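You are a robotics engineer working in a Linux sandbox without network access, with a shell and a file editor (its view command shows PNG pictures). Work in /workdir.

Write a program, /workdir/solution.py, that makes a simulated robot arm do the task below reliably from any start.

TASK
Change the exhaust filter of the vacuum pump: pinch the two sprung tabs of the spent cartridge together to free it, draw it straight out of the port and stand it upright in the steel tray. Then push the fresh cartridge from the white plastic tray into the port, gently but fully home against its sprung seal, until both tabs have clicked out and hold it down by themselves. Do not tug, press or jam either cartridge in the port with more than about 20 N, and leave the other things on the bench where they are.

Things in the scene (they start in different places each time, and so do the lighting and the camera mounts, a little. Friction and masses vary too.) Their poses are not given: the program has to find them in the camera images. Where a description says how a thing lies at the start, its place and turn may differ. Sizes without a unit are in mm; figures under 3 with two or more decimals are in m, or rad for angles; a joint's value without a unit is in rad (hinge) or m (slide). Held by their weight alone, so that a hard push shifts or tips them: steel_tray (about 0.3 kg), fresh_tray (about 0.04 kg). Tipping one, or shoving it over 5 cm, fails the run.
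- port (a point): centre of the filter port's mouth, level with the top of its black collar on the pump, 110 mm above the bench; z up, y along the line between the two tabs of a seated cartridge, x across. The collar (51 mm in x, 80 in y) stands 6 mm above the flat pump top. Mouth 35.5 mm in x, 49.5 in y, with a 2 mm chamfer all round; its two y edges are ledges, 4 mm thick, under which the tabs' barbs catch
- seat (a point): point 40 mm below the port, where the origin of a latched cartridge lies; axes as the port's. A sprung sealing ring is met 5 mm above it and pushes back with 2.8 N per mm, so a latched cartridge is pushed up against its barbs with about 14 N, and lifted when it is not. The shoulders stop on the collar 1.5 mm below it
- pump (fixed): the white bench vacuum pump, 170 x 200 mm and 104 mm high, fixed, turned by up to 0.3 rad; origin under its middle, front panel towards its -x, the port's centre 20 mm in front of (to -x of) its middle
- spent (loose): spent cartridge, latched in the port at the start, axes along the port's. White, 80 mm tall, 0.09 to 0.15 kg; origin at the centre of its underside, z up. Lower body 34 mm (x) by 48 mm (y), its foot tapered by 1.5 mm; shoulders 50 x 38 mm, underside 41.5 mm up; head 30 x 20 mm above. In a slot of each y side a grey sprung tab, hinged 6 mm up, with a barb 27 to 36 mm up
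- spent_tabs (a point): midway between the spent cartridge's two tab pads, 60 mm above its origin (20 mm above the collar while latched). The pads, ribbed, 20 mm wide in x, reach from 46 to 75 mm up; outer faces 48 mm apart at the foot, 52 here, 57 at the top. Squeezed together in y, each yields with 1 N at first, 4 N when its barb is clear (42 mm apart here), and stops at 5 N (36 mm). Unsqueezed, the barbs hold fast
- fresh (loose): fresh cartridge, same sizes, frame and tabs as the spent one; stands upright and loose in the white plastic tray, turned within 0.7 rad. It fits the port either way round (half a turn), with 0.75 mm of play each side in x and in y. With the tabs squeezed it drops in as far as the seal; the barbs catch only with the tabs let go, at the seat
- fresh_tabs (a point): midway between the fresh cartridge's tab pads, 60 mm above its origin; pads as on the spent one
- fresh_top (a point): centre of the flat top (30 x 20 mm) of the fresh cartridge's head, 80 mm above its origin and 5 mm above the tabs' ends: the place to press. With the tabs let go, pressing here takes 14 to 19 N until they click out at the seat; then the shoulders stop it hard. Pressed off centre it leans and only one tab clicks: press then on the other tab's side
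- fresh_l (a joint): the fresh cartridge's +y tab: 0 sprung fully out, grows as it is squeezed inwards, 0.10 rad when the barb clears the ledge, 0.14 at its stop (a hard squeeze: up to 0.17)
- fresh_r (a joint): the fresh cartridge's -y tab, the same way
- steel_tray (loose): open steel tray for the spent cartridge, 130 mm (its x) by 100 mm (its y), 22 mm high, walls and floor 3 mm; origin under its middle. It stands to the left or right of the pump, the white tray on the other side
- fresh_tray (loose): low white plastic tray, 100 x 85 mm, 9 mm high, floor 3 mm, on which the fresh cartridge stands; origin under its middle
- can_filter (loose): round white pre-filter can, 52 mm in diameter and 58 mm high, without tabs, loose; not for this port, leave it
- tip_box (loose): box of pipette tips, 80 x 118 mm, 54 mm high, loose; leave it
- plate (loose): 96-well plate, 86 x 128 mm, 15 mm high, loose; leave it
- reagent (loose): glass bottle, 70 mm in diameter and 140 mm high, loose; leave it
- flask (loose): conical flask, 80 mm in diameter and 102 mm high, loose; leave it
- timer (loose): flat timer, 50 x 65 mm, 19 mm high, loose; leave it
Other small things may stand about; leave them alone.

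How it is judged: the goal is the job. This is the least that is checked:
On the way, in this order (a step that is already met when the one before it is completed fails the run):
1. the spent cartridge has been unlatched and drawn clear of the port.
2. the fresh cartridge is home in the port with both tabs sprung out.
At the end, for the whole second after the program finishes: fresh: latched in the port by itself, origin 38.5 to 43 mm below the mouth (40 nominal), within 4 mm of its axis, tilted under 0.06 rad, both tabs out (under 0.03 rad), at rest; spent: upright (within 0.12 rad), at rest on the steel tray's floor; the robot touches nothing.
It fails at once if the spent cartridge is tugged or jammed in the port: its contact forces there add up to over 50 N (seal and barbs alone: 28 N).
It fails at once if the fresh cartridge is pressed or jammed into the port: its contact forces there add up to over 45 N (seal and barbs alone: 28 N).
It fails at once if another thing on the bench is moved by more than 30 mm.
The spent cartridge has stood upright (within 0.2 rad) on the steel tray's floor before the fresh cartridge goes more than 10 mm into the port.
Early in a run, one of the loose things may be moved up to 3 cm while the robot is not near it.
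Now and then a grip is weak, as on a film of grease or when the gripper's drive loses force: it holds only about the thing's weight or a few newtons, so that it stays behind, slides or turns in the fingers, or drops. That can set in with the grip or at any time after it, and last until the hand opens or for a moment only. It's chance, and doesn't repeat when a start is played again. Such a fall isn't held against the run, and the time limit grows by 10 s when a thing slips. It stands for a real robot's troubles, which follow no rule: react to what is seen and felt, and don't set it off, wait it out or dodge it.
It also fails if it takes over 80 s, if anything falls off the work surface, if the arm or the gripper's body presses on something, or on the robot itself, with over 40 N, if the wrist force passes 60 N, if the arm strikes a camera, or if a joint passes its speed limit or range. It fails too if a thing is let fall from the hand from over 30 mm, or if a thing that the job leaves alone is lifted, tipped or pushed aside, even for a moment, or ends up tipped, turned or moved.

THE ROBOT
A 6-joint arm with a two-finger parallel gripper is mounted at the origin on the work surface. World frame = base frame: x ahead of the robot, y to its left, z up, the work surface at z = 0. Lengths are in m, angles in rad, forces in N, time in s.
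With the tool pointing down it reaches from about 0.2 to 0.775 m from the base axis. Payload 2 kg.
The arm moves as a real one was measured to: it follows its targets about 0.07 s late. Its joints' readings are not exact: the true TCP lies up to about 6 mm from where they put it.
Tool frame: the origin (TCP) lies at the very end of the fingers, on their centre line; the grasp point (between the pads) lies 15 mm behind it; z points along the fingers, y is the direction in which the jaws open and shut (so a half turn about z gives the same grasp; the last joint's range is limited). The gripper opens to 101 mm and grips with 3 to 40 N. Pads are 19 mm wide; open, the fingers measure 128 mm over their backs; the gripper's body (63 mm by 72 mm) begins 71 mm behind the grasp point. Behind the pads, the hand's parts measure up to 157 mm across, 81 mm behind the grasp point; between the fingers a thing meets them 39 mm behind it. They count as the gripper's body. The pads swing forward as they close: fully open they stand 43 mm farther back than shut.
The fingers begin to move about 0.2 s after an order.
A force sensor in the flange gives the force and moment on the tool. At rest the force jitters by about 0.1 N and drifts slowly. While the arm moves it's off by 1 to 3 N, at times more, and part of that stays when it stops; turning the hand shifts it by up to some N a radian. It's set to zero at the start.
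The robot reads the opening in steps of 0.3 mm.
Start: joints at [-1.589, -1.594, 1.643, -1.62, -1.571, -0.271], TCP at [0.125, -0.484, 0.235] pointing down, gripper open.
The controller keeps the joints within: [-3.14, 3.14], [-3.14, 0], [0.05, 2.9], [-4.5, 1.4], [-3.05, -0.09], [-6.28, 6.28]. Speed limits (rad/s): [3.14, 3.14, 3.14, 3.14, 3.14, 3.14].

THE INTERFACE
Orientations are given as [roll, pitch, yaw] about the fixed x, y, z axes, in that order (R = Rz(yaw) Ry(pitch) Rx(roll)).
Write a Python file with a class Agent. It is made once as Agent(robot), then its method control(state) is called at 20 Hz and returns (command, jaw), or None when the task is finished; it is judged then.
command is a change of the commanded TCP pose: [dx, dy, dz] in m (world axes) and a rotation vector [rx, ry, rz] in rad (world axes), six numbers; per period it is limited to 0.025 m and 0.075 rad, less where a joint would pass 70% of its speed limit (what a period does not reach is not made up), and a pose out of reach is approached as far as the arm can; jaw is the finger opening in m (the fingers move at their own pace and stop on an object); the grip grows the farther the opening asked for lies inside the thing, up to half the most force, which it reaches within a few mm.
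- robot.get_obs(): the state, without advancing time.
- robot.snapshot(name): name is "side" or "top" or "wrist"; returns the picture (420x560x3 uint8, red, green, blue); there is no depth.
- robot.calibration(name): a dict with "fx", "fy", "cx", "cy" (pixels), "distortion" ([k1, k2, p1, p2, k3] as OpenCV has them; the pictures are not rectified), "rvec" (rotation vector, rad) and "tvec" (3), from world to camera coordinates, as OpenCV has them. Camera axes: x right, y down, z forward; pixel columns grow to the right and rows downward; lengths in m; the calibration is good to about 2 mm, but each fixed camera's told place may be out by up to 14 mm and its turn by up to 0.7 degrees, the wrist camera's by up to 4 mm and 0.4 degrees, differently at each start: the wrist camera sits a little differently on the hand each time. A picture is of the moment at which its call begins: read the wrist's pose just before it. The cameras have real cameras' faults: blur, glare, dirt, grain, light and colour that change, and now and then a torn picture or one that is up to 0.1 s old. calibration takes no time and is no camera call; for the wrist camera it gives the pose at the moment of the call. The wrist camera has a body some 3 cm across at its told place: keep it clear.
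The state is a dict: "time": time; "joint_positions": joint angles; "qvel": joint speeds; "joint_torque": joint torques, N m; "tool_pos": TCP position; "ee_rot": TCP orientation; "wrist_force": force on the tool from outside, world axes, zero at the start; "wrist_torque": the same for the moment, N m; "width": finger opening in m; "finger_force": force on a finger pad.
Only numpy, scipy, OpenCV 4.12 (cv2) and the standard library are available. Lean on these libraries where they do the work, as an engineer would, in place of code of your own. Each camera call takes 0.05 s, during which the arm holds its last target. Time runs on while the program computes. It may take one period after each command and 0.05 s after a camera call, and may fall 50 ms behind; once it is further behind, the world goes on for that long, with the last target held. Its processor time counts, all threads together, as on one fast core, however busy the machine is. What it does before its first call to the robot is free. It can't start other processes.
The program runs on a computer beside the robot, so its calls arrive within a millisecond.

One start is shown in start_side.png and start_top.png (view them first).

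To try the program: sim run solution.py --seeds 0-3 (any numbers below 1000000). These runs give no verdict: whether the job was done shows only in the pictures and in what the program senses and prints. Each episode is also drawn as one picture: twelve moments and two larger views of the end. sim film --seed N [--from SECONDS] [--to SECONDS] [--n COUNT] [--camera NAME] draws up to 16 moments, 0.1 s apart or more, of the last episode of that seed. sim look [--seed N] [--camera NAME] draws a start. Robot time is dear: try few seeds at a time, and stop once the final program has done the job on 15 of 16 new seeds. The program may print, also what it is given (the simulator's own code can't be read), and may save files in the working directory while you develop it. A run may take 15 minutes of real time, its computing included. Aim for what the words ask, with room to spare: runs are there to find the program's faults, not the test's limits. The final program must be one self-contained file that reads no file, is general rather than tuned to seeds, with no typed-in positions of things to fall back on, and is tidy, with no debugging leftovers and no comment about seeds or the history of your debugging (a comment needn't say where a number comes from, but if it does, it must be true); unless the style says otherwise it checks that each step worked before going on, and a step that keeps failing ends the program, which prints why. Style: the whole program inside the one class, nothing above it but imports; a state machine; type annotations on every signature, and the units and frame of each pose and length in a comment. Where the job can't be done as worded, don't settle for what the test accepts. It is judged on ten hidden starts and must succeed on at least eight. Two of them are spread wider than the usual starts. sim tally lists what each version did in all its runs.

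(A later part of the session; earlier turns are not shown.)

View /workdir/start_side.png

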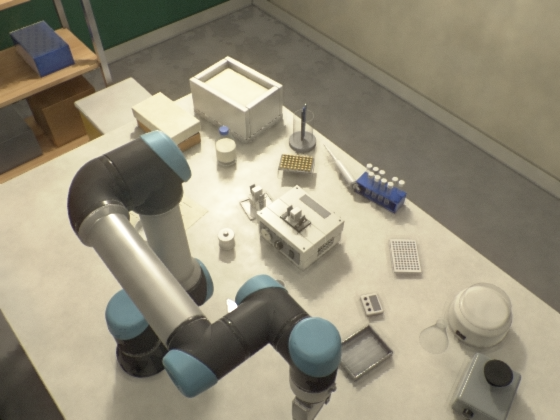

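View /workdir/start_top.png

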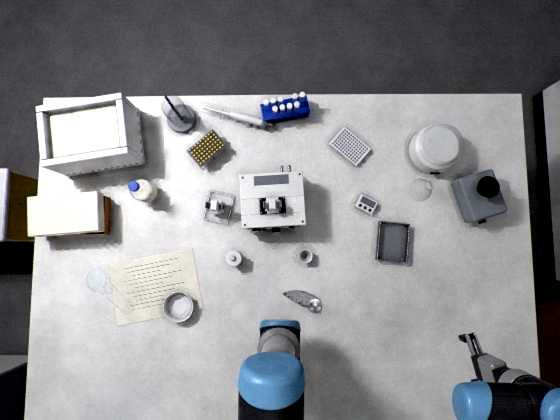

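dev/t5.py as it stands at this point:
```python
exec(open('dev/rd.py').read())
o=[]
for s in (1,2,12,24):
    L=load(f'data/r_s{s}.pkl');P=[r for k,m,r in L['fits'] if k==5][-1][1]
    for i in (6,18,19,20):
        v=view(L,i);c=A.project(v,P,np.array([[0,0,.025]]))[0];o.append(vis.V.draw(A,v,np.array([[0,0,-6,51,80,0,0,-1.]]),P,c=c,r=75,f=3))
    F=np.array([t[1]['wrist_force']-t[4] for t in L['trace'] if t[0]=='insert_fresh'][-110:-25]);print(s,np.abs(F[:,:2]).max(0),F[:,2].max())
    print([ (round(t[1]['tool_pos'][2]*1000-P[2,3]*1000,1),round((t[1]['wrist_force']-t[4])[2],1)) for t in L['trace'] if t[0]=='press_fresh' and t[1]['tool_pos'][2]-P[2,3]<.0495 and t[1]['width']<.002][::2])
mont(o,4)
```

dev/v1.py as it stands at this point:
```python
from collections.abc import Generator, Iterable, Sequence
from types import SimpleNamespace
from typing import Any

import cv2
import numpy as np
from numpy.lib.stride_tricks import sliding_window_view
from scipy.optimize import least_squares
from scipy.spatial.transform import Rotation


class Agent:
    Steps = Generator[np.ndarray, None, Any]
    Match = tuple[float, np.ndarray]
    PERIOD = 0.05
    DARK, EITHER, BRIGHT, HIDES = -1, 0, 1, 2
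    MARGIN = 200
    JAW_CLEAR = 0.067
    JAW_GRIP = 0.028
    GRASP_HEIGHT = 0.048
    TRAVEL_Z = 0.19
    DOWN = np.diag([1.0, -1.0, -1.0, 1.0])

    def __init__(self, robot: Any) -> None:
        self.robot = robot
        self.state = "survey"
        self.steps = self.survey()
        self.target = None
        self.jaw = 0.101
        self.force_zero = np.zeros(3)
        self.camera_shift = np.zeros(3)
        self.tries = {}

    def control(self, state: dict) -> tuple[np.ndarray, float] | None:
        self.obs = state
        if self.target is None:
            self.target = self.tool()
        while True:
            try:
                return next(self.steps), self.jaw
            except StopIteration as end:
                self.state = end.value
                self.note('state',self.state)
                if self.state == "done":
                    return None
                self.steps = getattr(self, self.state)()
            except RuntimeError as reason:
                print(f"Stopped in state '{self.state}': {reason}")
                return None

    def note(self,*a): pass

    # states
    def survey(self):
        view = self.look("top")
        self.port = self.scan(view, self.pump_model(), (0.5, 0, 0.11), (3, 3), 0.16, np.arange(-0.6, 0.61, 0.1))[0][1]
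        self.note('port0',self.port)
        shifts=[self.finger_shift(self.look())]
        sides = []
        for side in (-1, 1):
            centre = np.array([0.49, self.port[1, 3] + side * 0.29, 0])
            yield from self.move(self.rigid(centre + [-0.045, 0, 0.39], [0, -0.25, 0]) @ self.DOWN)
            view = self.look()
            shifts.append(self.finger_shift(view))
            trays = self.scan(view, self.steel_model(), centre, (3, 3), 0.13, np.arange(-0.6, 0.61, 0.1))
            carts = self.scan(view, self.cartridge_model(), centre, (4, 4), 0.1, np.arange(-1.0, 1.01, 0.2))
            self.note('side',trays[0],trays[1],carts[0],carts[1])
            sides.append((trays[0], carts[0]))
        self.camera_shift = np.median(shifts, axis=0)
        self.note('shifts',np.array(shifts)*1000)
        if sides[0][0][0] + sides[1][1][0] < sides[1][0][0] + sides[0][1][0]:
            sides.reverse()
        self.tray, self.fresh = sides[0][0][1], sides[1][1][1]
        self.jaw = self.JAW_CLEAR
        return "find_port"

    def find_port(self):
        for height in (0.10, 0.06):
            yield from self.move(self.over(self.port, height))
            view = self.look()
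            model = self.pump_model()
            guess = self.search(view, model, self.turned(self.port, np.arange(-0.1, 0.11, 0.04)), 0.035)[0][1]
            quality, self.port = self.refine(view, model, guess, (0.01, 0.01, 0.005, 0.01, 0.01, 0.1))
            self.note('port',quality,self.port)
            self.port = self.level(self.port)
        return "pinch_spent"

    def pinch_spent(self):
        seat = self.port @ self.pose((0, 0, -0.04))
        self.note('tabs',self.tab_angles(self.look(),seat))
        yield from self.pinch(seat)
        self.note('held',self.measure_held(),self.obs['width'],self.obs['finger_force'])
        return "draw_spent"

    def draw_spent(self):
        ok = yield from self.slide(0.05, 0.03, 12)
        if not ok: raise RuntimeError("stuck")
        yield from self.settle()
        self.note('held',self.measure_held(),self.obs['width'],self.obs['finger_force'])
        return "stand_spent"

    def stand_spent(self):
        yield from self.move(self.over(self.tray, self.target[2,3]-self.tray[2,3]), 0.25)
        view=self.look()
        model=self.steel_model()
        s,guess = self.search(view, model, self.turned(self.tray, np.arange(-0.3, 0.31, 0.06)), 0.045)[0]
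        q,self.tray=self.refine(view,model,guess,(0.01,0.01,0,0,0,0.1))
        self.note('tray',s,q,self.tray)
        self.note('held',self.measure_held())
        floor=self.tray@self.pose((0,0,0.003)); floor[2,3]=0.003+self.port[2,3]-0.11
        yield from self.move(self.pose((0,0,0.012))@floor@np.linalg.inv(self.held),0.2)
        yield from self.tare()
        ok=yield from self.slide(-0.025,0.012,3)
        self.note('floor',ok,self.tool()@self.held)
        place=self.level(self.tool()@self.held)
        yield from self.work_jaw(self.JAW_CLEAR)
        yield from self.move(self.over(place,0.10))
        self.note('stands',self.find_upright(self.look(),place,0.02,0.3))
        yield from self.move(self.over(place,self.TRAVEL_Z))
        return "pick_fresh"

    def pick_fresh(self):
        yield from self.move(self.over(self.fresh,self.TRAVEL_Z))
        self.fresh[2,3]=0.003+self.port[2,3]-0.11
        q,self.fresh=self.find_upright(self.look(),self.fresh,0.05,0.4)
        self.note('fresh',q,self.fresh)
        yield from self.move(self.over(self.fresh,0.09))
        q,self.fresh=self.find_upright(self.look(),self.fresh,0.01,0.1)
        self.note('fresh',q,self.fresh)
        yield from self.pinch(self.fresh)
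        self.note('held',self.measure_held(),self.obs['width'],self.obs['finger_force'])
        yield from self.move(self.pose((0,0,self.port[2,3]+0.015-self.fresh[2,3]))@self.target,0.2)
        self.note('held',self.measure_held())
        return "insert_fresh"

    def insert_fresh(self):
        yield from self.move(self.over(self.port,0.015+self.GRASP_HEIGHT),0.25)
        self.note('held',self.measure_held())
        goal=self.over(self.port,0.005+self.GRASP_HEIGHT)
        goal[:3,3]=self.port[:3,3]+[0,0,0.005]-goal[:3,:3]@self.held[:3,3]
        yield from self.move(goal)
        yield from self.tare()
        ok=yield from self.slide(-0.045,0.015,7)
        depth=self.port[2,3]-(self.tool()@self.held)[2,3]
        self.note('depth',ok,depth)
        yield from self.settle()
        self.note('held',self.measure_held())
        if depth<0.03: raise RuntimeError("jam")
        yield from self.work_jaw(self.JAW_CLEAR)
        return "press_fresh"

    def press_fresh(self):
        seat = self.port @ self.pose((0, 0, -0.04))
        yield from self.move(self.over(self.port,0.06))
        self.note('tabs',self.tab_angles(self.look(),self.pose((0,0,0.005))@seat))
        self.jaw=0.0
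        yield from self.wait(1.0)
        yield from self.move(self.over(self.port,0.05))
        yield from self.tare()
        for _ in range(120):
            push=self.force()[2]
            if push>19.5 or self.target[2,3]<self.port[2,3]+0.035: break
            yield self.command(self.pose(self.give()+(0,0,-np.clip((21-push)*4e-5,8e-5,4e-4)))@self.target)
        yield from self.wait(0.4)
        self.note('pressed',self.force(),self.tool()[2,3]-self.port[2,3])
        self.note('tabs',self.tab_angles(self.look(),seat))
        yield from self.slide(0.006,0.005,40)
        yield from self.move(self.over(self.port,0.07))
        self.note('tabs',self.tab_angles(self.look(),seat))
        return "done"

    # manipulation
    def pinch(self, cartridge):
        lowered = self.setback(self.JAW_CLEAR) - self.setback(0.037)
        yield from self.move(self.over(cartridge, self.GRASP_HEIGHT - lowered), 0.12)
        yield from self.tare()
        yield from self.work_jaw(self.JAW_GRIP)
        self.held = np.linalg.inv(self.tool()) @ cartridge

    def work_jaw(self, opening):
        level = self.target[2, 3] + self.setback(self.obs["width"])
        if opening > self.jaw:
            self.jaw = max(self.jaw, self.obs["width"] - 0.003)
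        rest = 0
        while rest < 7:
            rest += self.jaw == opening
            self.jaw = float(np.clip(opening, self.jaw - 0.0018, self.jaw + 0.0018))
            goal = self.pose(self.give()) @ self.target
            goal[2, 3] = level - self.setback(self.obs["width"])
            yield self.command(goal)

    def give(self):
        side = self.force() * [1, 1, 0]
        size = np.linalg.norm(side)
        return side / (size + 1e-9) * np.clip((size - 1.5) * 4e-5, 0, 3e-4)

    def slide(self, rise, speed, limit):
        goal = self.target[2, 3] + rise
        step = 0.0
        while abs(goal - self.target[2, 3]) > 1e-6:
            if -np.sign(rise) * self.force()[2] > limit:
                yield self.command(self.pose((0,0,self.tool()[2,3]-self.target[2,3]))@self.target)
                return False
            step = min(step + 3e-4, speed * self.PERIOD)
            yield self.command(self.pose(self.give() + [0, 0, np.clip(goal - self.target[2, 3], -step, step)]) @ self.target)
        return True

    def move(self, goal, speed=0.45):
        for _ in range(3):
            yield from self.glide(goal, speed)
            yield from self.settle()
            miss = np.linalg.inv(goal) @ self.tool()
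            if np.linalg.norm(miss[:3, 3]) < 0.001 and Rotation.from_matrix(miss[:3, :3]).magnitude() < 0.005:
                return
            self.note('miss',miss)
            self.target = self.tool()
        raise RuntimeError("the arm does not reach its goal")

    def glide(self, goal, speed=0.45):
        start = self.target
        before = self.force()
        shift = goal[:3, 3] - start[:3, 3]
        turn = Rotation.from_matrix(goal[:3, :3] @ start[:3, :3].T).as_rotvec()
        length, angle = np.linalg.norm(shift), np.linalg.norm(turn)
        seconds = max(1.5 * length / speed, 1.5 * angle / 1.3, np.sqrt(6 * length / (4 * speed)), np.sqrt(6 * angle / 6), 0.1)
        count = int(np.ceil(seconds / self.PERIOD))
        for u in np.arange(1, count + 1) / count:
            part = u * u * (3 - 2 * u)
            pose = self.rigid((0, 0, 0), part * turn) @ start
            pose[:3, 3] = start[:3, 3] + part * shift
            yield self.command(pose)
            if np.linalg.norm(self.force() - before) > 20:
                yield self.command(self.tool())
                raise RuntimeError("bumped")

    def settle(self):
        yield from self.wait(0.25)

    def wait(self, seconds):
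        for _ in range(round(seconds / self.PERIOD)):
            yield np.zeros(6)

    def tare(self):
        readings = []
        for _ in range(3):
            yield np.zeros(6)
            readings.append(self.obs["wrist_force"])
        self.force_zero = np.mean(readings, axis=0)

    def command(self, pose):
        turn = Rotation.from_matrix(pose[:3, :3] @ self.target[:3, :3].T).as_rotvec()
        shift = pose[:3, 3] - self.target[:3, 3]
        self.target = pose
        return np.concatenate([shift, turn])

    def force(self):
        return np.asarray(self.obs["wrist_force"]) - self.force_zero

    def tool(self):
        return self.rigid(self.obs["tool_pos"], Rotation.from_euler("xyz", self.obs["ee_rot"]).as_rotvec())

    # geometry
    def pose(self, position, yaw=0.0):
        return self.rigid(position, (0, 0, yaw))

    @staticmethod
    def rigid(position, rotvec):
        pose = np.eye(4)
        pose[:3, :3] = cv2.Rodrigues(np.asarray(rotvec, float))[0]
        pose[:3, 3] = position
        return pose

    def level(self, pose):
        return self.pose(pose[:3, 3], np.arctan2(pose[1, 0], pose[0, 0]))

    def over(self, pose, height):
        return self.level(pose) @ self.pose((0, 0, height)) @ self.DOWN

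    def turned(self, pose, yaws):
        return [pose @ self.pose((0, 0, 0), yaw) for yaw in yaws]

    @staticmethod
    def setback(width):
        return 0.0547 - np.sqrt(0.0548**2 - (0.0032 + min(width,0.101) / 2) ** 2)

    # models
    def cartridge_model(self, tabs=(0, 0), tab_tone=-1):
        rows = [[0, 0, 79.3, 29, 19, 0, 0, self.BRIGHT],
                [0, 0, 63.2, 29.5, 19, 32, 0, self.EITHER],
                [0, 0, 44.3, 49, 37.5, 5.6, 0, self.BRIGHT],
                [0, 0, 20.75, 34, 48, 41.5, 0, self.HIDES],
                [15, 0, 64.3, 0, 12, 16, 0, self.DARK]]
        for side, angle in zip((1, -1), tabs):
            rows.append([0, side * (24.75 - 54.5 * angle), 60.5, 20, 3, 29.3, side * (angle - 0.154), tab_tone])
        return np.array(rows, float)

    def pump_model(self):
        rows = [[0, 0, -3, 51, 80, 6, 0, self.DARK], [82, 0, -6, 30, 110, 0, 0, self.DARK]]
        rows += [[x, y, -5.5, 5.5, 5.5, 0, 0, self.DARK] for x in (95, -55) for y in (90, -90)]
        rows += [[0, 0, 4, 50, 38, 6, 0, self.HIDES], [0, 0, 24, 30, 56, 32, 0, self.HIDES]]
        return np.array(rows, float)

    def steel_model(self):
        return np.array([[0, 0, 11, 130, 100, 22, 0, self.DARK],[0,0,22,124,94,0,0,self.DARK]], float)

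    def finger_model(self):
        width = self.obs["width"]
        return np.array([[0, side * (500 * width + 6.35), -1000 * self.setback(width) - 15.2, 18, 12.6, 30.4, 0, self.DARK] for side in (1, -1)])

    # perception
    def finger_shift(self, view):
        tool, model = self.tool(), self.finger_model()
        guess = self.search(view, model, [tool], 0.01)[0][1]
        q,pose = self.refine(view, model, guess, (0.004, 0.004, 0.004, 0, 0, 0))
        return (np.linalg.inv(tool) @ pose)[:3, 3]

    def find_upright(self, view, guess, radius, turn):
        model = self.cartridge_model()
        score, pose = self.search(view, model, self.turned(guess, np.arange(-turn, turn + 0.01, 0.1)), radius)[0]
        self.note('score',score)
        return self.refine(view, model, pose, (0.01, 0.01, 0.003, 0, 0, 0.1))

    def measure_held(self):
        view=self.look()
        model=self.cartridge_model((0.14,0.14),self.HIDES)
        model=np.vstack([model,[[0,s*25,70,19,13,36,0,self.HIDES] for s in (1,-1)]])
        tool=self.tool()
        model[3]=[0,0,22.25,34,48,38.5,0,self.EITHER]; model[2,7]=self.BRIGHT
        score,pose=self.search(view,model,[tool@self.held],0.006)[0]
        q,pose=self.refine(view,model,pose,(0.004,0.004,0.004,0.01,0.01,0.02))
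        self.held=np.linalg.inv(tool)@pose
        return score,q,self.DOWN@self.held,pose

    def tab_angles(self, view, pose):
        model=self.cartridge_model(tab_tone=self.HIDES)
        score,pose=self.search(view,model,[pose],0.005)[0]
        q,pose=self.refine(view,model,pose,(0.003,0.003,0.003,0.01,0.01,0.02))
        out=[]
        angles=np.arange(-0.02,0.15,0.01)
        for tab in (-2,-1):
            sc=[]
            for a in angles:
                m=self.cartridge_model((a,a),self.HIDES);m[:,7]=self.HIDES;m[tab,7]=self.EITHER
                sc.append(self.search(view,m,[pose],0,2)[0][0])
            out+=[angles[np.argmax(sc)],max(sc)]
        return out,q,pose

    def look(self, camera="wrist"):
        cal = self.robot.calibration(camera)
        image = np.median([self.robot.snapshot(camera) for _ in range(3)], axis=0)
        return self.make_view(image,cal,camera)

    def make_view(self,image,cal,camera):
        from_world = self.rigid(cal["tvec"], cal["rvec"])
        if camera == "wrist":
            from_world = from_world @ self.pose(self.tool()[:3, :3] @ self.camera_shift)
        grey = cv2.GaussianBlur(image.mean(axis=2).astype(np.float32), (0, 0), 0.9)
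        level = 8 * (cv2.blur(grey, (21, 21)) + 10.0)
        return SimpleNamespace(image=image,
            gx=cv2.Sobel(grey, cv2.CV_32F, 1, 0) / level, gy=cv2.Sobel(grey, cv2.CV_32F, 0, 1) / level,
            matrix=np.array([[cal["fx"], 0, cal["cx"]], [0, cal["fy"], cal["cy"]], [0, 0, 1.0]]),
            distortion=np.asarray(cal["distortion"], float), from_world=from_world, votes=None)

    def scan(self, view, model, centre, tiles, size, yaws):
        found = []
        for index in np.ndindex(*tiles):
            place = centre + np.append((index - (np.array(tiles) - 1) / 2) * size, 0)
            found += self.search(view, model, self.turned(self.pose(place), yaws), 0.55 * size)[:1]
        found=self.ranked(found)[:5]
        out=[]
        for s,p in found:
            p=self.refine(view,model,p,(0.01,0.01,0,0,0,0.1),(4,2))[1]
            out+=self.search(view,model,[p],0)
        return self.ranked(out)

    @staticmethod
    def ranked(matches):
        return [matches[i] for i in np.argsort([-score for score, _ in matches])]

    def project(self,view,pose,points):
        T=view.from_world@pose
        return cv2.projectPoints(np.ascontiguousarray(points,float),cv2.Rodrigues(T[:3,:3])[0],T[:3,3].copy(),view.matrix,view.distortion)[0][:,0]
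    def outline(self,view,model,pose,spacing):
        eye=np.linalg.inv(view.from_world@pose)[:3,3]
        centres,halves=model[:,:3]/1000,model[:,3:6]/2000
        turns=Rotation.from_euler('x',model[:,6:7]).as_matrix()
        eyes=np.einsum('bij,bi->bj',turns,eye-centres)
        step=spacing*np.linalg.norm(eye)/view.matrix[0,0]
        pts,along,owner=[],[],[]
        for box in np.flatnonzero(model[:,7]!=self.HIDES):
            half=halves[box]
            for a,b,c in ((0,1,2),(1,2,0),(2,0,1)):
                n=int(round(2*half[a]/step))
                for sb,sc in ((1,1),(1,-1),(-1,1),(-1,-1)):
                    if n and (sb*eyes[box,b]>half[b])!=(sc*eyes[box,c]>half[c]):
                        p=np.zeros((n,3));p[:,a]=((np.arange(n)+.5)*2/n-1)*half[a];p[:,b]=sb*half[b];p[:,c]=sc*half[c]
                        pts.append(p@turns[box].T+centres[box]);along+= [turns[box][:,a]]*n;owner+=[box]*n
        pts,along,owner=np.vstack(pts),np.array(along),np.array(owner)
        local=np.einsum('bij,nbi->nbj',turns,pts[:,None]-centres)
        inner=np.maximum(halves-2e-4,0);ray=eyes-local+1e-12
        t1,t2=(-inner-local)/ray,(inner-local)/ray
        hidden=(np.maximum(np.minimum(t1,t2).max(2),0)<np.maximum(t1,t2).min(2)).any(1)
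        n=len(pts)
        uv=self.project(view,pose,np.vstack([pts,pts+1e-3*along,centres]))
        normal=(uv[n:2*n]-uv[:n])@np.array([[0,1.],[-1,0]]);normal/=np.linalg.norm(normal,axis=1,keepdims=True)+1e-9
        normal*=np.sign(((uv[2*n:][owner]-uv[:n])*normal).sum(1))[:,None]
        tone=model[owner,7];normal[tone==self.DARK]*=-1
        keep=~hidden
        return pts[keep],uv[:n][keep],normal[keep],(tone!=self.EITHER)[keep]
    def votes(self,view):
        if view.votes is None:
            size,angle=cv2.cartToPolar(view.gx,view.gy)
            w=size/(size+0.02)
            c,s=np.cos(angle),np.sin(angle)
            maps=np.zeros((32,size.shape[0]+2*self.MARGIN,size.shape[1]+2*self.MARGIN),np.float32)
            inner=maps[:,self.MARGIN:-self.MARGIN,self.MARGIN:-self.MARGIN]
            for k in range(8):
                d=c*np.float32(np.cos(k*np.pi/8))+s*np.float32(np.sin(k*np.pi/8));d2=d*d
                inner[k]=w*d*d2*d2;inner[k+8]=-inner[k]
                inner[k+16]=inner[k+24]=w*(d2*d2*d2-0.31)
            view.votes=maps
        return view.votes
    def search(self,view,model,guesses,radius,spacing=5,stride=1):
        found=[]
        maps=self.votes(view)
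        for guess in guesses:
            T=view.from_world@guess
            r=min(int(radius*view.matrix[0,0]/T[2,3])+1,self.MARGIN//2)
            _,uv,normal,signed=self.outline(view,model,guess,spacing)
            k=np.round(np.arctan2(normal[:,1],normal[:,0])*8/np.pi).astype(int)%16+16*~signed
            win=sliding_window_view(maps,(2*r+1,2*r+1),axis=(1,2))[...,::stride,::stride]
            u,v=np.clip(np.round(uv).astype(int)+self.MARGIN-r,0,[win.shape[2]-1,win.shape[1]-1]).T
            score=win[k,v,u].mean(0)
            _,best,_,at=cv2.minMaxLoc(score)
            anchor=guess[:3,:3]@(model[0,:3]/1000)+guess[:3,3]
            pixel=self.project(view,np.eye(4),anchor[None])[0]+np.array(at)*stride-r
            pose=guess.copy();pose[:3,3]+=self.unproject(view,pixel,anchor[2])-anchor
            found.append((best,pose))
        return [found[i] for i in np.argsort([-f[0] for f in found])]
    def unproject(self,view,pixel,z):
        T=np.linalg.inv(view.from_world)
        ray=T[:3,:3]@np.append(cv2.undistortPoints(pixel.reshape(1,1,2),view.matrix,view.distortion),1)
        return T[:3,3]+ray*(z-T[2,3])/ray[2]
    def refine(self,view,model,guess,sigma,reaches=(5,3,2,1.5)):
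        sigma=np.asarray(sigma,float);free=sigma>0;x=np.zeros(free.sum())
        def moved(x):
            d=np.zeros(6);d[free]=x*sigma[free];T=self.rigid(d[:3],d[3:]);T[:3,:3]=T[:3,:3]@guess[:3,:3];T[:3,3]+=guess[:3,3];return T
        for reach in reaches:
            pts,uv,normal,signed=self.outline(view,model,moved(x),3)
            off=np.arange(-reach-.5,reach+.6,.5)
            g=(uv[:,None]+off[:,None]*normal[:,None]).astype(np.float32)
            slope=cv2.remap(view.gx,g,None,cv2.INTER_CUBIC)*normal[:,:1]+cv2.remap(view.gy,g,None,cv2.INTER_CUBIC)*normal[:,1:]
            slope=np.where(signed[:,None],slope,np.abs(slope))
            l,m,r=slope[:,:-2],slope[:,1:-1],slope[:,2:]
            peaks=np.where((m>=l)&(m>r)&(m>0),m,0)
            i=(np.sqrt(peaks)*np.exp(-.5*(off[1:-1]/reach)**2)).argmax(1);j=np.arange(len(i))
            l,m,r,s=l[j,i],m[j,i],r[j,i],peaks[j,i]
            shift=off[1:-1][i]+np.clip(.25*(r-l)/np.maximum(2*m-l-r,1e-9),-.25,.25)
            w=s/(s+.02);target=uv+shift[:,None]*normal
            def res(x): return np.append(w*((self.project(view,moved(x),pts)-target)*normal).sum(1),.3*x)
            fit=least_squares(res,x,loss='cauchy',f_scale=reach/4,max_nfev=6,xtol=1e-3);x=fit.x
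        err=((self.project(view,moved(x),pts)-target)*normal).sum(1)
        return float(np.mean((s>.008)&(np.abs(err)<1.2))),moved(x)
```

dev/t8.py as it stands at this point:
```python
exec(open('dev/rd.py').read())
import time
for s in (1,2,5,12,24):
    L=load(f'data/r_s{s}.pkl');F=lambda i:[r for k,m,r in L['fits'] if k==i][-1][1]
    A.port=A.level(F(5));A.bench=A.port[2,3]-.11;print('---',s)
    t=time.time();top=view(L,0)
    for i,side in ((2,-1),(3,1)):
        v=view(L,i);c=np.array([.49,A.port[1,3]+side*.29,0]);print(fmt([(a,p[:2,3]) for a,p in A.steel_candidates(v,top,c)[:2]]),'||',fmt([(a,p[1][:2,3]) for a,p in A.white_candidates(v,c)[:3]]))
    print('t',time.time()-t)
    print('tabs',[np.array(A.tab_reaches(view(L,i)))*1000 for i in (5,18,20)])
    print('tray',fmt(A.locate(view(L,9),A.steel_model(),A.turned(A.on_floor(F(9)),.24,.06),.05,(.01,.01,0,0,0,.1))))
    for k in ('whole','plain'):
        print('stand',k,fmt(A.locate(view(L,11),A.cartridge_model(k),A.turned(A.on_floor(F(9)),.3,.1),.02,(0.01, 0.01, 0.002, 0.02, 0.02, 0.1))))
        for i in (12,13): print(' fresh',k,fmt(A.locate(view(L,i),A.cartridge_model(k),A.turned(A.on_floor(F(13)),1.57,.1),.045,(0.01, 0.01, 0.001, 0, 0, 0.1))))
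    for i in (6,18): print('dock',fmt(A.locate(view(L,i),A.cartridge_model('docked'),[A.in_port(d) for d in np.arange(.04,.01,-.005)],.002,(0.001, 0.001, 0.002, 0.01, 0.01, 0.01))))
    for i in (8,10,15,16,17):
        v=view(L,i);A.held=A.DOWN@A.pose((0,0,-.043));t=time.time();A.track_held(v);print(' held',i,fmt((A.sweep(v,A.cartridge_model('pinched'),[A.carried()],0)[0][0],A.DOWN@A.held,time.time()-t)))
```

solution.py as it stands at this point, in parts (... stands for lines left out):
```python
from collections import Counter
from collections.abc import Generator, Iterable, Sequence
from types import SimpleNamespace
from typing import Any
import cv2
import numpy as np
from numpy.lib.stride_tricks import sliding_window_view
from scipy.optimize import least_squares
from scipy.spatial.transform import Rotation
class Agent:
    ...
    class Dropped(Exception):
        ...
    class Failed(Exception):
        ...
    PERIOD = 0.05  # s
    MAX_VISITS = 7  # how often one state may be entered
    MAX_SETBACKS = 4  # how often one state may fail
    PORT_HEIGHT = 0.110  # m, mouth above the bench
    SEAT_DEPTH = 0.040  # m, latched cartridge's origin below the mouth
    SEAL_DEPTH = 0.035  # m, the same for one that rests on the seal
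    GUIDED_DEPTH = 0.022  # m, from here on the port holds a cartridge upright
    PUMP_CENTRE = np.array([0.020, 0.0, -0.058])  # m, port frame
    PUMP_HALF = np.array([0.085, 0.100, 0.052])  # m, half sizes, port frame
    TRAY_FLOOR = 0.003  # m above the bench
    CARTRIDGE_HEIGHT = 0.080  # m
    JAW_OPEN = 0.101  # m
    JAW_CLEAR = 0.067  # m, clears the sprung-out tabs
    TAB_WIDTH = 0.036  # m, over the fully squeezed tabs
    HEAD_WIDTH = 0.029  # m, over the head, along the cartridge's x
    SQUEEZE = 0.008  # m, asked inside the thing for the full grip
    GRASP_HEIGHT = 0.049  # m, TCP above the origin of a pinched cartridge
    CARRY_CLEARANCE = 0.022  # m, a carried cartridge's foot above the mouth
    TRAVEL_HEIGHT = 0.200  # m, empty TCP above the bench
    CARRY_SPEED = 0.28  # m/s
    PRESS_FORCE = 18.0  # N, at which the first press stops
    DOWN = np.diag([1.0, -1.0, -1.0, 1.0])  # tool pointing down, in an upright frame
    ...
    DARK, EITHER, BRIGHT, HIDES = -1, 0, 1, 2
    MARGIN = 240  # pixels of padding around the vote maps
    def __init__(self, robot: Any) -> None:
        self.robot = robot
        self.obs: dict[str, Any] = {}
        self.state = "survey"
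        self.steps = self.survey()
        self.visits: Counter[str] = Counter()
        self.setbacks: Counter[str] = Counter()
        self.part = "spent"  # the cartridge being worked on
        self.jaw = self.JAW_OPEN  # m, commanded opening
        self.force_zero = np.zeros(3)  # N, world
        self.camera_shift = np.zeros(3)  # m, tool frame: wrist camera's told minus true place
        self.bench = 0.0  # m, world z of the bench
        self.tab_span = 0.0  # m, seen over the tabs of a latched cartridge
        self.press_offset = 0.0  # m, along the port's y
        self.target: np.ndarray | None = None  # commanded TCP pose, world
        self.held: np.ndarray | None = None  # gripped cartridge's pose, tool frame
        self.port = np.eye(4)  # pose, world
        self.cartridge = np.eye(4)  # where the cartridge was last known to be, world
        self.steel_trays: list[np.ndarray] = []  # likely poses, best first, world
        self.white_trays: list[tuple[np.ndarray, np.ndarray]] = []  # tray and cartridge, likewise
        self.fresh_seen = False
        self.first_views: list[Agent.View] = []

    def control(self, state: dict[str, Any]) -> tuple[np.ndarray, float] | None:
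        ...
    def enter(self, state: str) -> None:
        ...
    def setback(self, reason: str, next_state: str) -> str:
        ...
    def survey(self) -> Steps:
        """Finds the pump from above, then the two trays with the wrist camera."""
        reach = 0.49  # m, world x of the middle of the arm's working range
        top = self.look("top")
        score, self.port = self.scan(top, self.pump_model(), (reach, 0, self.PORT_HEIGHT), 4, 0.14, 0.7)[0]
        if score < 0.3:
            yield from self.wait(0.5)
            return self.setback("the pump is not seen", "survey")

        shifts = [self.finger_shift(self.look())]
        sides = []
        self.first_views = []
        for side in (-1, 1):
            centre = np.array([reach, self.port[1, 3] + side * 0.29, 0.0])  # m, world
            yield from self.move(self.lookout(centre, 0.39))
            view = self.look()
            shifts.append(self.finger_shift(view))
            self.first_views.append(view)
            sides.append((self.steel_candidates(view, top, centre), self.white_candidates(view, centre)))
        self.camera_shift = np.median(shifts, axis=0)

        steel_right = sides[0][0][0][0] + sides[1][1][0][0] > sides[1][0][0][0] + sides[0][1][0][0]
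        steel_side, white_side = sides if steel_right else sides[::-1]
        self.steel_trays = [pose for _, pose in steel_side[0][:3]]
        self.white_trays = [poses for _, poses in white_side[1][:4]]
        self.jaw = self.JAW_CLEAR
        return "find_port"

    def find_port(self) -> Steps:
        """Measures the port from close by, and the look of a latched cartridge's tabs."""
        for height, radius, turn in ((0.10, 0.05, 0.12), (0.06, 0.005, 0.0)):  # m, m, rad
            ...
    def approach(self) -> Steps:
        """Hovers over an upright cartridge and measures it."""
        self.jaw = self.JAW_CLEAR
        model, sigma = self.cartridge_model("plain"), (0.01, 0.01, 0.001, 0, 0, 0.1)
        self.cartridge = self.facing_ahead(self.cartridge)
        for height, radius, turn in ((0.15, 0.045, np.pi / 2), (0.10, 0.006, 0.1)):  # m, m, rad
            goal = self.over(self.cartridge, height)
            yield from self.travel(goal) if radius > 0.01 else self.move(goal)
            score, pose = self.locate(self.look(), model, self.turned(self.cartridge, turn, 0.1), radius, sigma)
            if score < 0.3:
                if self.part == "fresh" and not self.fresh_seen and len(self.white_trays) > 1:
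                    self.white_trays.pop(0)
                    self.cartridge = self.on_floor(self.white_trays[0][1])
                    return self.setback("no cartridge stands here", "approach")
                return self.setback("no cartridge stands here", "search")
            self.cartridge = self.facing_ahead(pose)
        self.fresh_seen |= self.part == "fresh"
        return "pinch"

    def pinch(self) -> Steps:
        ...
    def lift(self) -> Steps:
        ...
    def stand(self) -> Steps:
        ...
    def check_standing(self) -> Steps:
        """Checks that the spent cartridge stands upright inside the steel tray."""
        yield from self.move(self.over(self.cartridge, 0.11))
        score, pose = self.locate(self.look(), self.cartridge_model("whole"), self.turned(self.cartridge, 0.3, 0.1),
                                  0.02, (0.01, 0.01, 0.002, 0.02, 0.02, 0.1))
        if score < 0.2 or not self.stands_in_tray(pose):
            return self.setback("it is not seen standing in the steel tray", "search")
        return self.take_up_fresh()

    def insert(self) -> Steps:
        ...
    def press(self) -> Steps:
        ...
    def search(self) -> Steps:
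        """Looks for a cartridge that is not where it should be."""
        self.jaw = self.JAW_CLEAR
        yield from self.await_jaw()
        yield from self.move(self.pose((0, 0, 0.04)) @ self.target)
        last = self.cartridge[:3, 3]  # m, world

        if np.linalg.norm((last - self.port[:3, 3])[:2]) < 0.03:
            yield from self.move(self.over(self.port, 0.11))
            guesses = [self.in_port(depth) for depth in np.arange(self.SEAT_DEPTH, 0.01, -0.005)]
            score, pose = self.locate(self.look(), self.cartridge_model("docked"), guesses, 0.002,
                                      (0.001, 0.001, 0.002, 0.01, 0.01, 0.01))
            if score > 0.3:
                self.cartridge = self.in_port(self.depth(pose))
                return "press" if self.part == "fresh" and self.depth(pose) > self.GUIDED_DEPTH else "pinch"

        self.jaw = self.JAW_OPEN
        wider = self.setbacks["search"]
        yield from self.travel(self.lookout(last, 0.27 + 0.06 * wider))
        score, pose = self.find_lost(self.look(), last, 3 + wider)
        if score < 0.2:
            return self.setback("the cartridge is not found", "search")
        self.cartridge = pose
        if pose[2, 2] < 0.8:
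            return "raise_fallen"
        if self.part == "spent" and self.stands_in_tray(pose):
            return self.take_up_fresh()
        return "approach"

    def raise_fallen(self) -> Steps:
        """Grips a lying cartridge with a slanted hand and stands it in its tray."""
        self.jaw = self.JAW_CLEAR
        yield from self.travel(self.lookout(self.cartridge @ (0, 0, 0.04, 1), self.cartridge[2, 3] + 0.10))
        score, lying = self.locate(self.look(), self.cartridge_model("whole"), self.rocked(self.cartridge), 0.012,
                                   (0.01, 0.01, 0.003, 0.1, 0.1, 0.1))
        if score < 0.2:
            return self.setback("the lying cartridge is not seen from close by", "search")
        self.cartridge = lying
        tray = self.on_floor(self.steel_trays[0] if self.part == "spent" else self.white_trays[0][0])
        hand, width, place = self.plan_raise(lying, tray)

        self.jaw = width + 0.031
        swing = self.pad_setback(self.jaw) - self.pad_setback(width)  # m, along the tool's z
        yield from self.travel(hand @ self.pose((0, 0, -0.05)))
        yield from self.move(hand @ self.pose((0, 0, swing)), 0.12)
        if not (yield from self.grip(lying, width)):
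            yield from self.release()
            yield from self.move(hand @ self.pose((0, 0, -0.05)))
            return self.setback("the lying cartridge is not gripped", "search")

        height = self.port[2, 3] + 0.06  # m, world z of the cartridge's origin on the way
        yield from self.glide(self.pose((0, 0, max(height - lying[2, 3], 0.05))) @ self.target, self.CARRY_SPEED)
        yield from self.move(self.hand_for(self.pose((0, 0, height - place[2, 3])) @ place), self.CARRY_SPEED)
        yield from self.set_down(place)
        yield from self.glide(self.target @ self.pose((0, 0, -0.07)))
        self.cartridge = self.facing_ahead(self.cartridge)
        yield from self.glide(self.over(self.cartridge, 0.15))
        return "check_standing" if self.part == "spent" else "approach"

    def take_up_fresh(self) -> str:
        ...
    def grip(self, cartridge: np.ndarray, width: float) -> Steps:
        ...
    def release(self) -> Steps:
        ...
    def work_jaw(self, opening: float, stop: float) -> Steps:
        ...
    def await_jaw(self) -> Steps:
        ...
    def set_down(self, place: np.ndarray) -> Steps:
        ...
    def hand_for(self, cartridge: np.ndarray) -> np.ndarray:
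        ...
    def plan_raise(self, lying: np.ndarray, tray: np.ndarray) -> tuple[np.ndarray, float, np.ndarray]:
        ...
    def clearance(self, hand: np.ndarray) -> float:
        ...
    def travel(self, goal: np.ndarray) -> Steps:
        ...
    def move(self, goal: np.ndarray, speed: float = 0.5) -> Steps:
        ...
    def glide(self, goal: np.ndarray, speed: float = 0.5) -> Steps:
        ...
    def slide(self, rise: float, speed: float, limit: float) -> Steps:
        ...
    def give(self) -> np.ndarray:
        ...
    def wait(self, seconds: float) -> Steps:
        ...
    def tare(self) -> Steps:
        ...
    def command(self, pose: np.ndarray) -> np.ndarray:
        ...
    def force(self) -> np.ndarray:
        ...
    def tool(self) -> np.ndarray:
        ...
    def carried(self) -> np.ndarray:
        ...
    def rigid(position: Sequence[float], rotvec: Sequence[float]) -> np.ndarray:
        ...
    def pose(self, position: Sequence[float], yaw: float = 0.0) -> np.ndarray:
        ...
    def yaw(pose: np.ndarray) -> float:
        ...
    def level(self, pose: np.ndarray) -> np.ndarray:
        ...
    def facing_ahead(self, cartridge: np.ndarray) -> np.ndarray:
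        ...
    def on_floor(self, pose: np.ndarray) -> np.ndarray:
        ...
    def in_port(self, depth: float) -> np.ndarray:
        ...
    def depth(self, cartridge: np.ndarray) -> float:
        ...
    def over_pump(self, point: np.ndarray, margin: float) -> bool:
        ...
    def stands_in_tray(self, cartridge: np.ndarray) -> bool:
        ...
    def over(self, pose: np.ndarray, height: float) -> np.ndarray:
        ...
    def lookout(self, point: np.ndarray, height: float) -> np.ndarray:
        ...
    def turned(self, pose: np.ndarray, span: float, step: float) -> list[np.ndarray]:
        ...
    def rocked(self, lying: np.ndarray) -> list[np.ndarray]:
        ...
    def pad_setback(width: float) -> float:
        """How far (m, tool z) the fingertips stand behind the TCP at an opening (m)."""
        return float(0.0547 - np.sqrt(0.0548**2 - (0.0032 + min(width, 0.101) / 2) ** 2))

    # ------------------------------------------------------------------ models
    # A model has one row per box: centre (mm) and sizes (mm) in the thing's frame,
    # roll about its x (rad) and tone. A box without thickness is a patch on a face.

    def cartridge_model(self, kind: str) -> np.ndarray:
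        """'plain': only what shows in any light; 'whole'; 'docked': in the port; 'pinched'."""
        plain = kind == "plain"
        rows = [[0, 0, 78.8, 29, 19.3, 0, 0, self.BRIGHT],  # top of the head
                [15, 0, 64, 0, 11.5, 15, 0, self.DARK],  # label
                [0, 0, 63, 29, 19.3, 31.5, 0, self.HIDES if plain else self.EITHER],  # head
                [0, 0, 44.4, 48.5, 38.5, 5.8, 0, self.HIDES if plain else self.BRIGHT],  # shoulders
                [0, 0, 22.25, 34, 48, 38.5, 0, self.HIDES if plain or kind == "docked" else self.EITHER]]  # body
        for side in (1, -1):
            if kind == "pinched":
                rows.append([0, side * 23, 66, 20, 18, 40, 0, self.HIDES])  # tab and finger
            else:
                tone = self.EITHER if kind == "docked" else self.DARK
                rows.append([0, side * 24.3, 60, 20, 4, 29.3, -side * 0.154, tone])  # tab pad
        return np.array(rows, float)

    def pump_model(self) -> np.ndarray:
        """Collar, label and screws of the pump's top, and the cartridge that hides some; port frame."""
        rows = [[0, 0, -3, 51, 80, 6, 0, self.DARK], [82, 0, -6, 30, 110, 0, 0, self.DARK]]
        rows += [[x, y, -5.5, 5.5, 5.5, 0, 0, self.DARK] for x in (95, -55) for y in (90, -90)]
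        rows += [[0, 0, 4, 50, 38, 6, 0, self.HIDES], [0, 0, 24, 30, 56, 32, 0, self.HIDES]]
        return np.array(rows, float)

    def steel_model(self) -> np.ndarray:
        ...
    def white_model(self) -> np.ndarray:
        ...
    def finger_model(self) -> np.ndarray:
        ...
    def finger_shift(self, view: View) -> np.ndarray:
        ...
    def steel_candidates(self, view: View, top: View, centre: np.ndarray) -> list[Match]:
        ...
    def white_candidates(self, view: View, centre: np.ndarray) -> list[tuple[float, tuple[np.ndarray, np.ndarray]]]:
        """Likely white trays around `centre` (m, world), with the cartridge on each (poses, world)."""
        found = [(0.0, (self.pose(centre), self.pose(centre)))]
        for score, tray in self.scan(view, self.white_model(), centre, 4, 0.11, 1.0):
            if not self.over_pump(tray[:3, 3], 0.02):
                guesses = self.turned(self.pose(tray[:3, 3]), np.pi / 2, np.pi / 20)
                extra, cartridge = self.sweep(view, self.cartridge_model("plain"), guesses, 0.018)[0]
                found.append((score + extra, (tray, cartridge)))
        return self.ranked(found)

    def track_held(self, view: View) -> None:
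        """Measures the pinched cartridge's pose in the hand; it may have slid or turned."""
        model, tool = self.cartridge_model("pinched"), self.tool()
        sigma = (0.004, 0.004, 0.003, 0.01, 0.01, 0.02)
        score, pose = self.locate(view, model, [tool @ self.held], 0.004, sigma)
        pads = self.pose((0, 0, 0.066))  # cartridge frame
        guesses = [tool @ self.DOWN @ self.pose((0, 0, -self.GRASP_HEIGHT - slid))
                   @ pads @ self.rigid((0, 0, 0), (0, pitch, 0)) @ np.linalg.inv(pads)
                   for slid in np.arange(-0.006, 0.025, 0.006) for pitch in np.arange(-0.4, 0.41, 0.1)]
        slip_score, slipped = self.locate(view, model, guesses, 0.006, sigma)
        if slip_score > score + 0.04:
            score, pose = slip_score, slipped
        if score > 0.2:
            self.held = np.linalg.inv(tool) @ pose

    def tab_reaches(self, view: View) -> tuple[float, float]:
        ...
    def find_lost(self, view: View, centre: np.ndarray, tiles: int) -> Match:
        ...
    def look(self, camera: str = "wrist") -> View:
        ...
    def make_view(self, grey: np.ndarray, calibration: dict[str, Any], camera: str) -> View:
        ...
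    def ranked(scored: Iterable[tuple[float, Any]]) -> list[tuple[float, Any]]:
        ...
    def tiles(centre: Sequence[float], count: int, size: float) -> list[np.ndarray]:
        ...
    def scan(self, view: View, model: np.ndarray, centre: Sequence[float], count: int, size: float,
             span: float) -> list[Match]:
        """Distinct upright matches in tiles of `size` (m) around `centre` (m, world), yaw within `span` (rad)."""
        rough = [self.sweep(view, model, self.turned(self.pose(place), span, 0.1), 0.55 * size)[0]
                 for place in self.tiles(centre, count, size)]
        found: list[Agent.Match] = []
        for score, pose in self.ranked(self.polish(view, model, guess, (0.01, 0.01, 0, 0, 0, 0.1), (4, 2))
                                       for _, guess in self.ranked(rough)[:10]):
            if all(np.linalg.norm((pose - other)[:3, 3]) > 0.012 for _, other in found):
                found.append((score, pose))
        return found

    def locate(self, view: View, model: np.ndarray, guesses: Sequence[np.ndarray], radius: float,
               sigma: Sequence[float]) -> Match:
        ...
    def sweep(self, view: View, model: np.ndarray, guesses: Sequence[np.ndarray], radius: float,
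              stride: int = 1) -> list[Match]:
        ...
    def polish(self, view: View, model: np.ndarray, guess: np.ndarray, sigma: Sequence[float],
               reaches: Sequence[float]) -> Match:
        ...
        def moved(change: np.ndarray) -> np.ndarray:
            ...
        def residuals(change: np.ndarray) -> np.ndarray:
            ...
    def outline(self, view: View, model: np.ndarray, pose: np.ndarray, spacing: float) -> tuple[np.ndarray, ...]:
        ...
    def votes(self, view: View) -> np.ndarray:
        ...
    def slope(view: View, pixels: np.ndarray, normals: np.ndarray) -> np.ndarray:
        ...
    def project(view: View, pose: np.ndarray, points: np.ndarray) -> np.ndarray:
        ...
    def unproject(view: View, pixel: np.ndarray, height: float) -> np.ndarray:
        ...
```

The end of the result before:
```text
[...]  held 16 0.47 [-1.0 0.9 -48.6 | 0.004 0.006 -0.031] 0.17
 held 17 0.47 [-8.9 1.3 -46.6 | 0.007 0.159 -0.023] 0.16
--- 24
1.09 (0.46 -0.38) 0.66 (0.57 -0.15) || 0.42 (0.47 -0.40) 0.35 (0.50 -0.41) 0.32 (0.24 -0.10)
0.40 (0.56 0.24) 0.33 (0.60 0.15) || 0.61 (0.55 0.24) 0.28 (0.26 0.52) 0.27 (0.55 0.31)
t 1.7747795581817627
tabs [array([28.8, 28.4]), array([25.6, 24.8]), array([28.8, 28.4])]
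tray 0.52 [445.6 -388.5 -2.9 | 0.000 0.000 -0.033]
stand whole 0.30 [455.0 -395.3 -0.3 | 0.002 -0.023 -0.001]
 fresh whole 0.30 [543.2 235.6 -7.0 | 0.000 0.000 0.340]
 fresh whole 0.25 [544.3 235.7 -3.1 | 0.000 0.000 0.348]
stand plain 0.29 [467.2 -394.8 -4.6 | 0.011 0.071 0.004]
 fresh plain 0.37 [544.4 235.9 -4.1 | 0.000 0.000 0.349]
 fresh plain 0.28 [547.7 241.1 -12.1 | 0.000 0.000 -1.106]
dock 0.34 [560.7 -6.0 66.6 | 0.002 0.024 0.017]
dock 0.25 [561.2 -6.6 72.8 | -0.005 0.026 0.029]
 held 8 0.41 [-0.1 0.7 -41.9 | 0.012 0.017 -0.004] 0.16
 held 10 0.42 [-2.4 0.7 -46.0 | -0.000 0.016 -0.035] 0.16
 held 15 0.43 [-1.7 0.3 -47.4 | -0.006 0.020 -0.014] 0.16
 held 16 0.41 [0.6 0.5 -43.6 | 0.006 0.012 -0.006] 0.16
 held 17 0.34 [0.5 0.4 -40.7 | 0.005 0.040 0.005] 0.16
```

```bash
cd /workdir; cat > dev/t9.py <<'E'
exec(open('dev/rd.py').read())
import itertools
D,E,B,H=-1,0,1,2
def cart(top,head,sh,body,shtop,front,low):
    r=[[0,0,78.8,29,19.3,0,0,top],[15,0,64,0,11.5,15,0,D],[0,0,63,29,19.3,31.5,0,head],[0,0,44.4,48.5,38.5,5.8,0,sh],[0,0,22.25,34,48,38.5,0,body]]+[[0,s*24.3,60,20,4,29.3,-s*.154,D] for s in (1,-1)]
    if shtop!=H: r+=[[0,0,47,48.5,38.5,0,0,shtop]]
    if low: r+=[[0,s*24.2,24,20,0,36,0,D] for s in (1,-1)]
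    return np.array(r,float)
M={'plain':cart(B,H,H,H,H,H,0),'whole':cart(B,E,B,E,H,H,0),'nobody':cart(B,E,B,H,H,H,0),'shE':cart(B,E,E,H,H,H,0),'head':cart(B,E,H,H,H,H,0),'shB':cart(B,H,B,H,H,H,0),'allE':cart(E,E,E,E,H,H,0),'low':cart(B,E,B,E,H,H,1)}
T=[]
for s in (1,2,5,12,24):
    L=load(f'data/r_s{s}.pkl');F=lambda i:[r for k,m,r in L['fits'] if k==i][-1][1]
    A.bench=-.006
    T.append((L,11,A.on_floor(F(11) if s!=5 else A.pose((.4372,-.1417,0),-.133))))
    if s!=5: T+=[(L,12,A.on_floor(F(13))),(L,13,A.on_floor(F(13)))]
def run(m,sat,p):
    out=[]
    for L,i,P in T:
        v=view(L,i);size=np.hypot(v.gx,v.gy)+1e-9;st=size/(size+sat);vv=np.zeros((24,*np.add(size.shape,480)),'f4');mp=vv[:,240:-240,240:-240]
        for k in range(8):
            c=(v.gx*np.cos(k*np.pi/8)+v.gy*np.sin(k*np.pi/8))/size;mp[k]=st*c**p;mp[k+8]=-mp[k];mp[k+16]=mp[k]*c-st*{1:.5,3:3/8,5:5/16,9:.246}[p]
        v.votes=vv
        t=A.sweep(v,m,A.turned(P,.05,.05),.003)[0][0]
        f=max(a for a,Q in A.sweep(v,m,A.turned(P,1.57,.157),.04,2)+[x for d in ((.05,0),(-.05,0),(0,.05),(0,-.05),(.012,0),(-.012,0),(0,.012),(0,-.012)) for x in A.sweep(v,m,A.turned(A.pose((*d,0))@P,.3,.15),np.hypot(*d)*.6,2)] if np.linalg.norm((Q-P)[:3,3])>.006 or .35<abs(A.yaw(Q)-A.yaw(P)))
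        out.append((t,f))
    o=np.array(out);r=o[:,0]/o[:,1];return f'min true {o[:,0].min():.2f} max false {o[:,1].max():.2f} ratio min {r.min():.2f} mean {r.mean():.2f} {r}'
for n,m in M.items(): print(n,run(m,.02,5))
for sat,p in ((.005,5),(.01,5),(.01,9),(.005,9),(.04,5)): print(sat,p,run(M['whole'],sat,p))
E
python3 dev/t9.py
```

```text
plain min true 0.17 max false 0.31 ratio min 0.63 mean 1.19 [1.19 1.41 1.62 1.14 1.27 0.99 0.63 0.99 1.45 1.47 0.92 1.61 0.77]
whole min true 0.24 max false 0.24 ratio min 1.20 mean 1.69 [1.84 1.8  1.9  1.82 1.52 1.92 1.2  1.28 1.71 1.83 1.61 1.99 1.56]
nobody min true 0.22 max false 0.25 ratio min 0.98 mean 1.57 [1.65 1.67 2.03 1.78 1.46 1.76 0.98 1.21 1.47 1.69 1.52 1.93 1.27]
shE min true 0.22 max false 0.23 ratio min 1.06 mean 1.53 [1.61 1.7  1.93 1.46 1.56 1.5  1.06 1.16 1.69 1.78 1.33 1.92 1.23]
head min true 0.21 max false 0.28 ratio min 0.84 mean 1.44 [1.49 1.54 1.85 1.33 1.48 1.41 0.84 1.03 1.74 1.76 1.14 1.98 1.15]
shB min true 0.17 max false 0.31 ratio min 0.62 mean 1.23 [1.46 1.55 1.7  1.4  1.08 1.25 0.62 0.93 1.16 1.28 1.31 1.41 0.82]
allE min true 0.22 max false 0.21 ratio min 1.26 mean 1.63 [1.78 1.76 2.08 1.58 1.54 1.88 1.27 1.26 1.58 1.7  1.43 1.5  1.89]
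low min true 0.24 max false 0.21 ratio min 1.21 mean 1.71 [2.04 1.82 1.75 2.26 1.49 1.74 1.21 1.49 1.8  1.51 1.72 1.89 1.44]
0.005 5 min true 0.29 max false 0.30 ratio min 1.05 mean 1.57 [1.61 1.77 1.97 1.65 1.46 1.64 1.05 1.2  1.75 1.61 1.48 1.75 1.44]
0.01 5 min true 0.27 max false 0.28 ratio min 1.12 mean 1.63 [1.7  1.78 1.94 1.72 1.48 1.76 1.12 1.23 1.73 1.71 1.55 1.93 1.5 ]
0.01 9 min true 0.27 max false 0.27 ratio min 1.20 mean 1.64 [1.64 1.81 2.03 1.67 1.5  1.91 1.2  1.23 1.72 1.75 1.54 1.87 1.51]
0.005 9 min true 0.29 max false 0.30 ratio min 1.12 mean 1.60 [1.56 1.8  2.06 1.61 1.47 1.76 1.12 1.2  1.73 1.7  1.48 1.8  1.46]
0.04 5 min true 0.20 max false 0.19 ratio min 1.27 mean 1.73 [2.   1.82 1.86 1.94 1.57 2.02 1.27 1.35 1.7  1.83 1.65 1.94 1.6 ]
```

```bash
cd /workdir; python3 - <<'E'
s=open('solution.py').read()
def rep(a,b,n=1):
    global s
    assert s.count(a)>=1,a
    s=s.replace(a,b)
rep('''        sides = []
        self.first_views = []
''','''        sides = []
''')
rep('''            self.first_views.append(view)
            sides.append((self.steel_candidates(view, top, centre), self.white_candidates(view, centre)))
''','''            sides.append((self.steel_candidates(view, top, centre), view, centre))
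''')
rep('''        self.first_views: list[Agent.View] = []
''','')
rep('''        steel_right = sides[0][0][0][0] + sides[1][1][0][0] > sides[1][0][0][0] + sides[0][1][0][0]
        steel_side, white_side = sides if steel_right else sides[::-1]
        self.steel_trays = [pose for _, pose in steel_side[0][:3]]
        self.white_trays = [poses for _, poses in white_side[1][:4]]
''','''        ways = []  # the trays stand on opposite sides
        best_steel = max(steel[0][0] for steel, _, _ in sides)
        for (steel, _, _), (_, view, centre) in (sides, sides[::-1]):
            if steel[0][0] > best_steel - 0.25:
                white = self.white_candidates(view, centre)
                ways.append((steel[0][0] + white[0][0], (steel, white)))
        steel, white = self.ranked(ways)[0][1]
        self.steel_trays = [pose for _, pose in steel[:3]]
        self.white_trays = [poses for _, poses in white[:4]]
''')
a=s.index('        found = [(0.0, (self.pose(centre), self.pose(centre)))]');b=s.index('    def track_held')
s=s[:a]+'''        tray_model, head_model = self.white_model(), self.cartridge_model("plain")
        places = (self.scan(view, tray_model, centre, 4, 0.11, 1.0)
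                  + self.scan(view, self.cartridge_model("whole"), centre + (0, 0, self.TRAY_FLOOR), 5, 0.085, 1.5))
        found = [(0.0, (self.pose(centre), self.pose(centre)))]
        for _, place in places:
            if not self.over_pump(place[:3, 3], 0.02):
                upright = self.pose((place[0, 3], place[1, 3], 0.0))
                score, tray = self.sweep(view, tray_model, self.turned(upright, 1.0, 0.05), 0.018)[0]
                extra, cartridge = self.sweep(view, head_model, self.turned(upright, 1.5, 0.15), 0.018)[0]
                found.append((score + extra, (tray, cartridge)))
        distinct = []
        for score, poses in self.ranked(found):
            if all(np.linalg.norm((poses[1] - other[1])[:3, 3]) > 0.04 for _, other in distinct):
                distinct.append((score, poses))
        return distinct

'''+s[b:]
rep('''        rough = [self.sweep(view, model, self.turned(self.pose(place), span, 0.1), 0.55 * size)[0]''','''        rough = [self.sweep(view, model, self.turned(self.pose(place), span, span / 9), 0.55 * size)[0]''')
rep('''self.ranked(rough)[:10]''','self.ranked(rough)[:8]')
rep('''model, sigma = self.cartridge_model("plain"), (0.01''','''model, sigma = self.cartridge_model("whole"), (0.01''')
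rep('''            if score < 0.3:
                if self.part''','''            if score < 0.18:
                if self.part''')
rep('if score < 0.2 or not self.stands','if score < 0.18 or not self.stands')
rep('''            if score > 0.3:
                self.cartridge = self.in_port''','''            if score > 0.2:
                self.cartridge = self.in_port''')
a=s.index('    def cartridge_model');b=s.index('    def pump_model')
s=s[:a]+'''    def cartridge_model(self, kind: str = "whole", docked: bool = False) -> np.ndarray:
        """kind: 'whole', 'plain' (only what shows from afar) or 'pinched'; docked: the body is in the port."""
        plain = kind == "plain"
        rows = [[0, 0, 78.8, 29, 19.3, 0, 0, self.BRIGHT],  # top of the head
                [15, 0, 64, 0, 11.5, 15, 0, self.DARK],  # label
                [0, 0, 63, 29, 19.3, 31.5, 0, self.HIDES if plain else self.EITHER],  # head
                [0, 0, 44.4, 48.5, 38.5, 5.8, 0, self.HIDES if plain else self.BRIGHT],  # shoulders
                [0, 0, 22.25, 34, 48, 38.5, 0, self.HIDES if plain or docked else self.EITHER]]  # body
        for side in (1, -1):
            if kind == "pinched":
                rows.append([0, side * 23, 66, 20, 18, 40, 0, self.HIDES])  # tab and finger
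            else:
                rows.append([0, side * 24.3, 60, 20, 4, 29.3, -side * 0.154, self.EITHER if docked else self.DARK])
            if kind == "whole" and not docked:
                rows.append([0, side * 24.2, 24, 20, 0, 36, 0, self.DARK])  # stem of the tab
        return np.array(rows, float)

'''+s[b:]
rep('self.cartridge_model("docked")','self.cartridge_model(docked=True)')
rep('self.cartridge_model("whole")','self.cartridge_model()')
rep('''        model, tool = self.cartridge_model("pinched"), self.tool()
''','''        model, tool = self.cartridge_model("pinched", self.depth(self.carried()) > 0.015), self.tool()
''')
rep("np.arange(-0.006, 0.025, 0.006)","np.arange(-0.018, 0.025, 0.006)")
rep("score + 0.04","score + 0.06")
open('solution.py','w').write(s)
s=open('dev/logged.py').read().replace("cartridge_model('docked')","cartridge_model(docked=True)");open('dev/logged.py','w').write(s)
s=open('dev/t8.py').read();s=s[:s.index("    print('tabs'")];open('dev/t8.py','w').write(s)
E
python3 dev/t8.py
```

```text
--- 1
0.58 (0.39 -0.38) 0.45 (0.26 -0.12) || 0.74 (0.40 -0.38) 0.45 (0.29 -0.11) 0.40 (0.54 -0.32)
1.03 (0.58 0.33) 0.46 (0.26 0.46) || 0.48 (0.28 0.47) 0.45 (0.60 0.37) 0.40 (0.59 0.32)
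t 4.643024921417236
--- 2
0.92 (0.60 -0.24) 0.30 (0.58 -0.33) || 0.48 (0.45 -0.37) 0.47 (0.55 -0.26) 0.45 (0.60 -0.26)
0.46 (0.52 0.37) 0.34 (0.31 0.32) || 0.62 (0.55 0.36) 0.34 (0.63 0.11) 0.34 (0.28 0.45)
t 3.932730197906494
--- 5
0.93 (0.44 -0.15) 0.67 (0.57 -0.13) || 0.48 (0.42 -0.14) 0.43 (0.44 -0.38) 0.41 (0.49 -0.15)
0.43 (0.71 0.22) 0.41 (0.50 0.27) || 0.60 (0.51 0.29) 0.41 (0.48 0.26) 0.35 (0.62 0.41)
t 3.910418748855591
--- 12
0.59 (0.54 -0.40) 0.55 (0.51 -0.11) || 0.73 (0.56 -0.39) 0.45 (0.43 -0.41) 0.38 (0.51 -0.36)
0.87 (0.49 0.38) 0.56 (0.48 0.37) || 0.48 (0.47 0.39) 0.47 (0.53 0.36) 0.38 (0.57 0.41)
t 4.034245729446411
--- 24
1.09 (0.46 -0.38) 0.66 (0.57 -0.15) || 0.43 (0.47 -0.40) 0.43 (0.50 -0.37) 0.40 (0.38 -0.38)
0.40 (0.56 0.24) 0.33 (0.60 0.15) || 0.63 (0.55 0.24) 0.37 (0.57 0.40) 0.32 (0.27 0.52)
t 3.906703233718872
```

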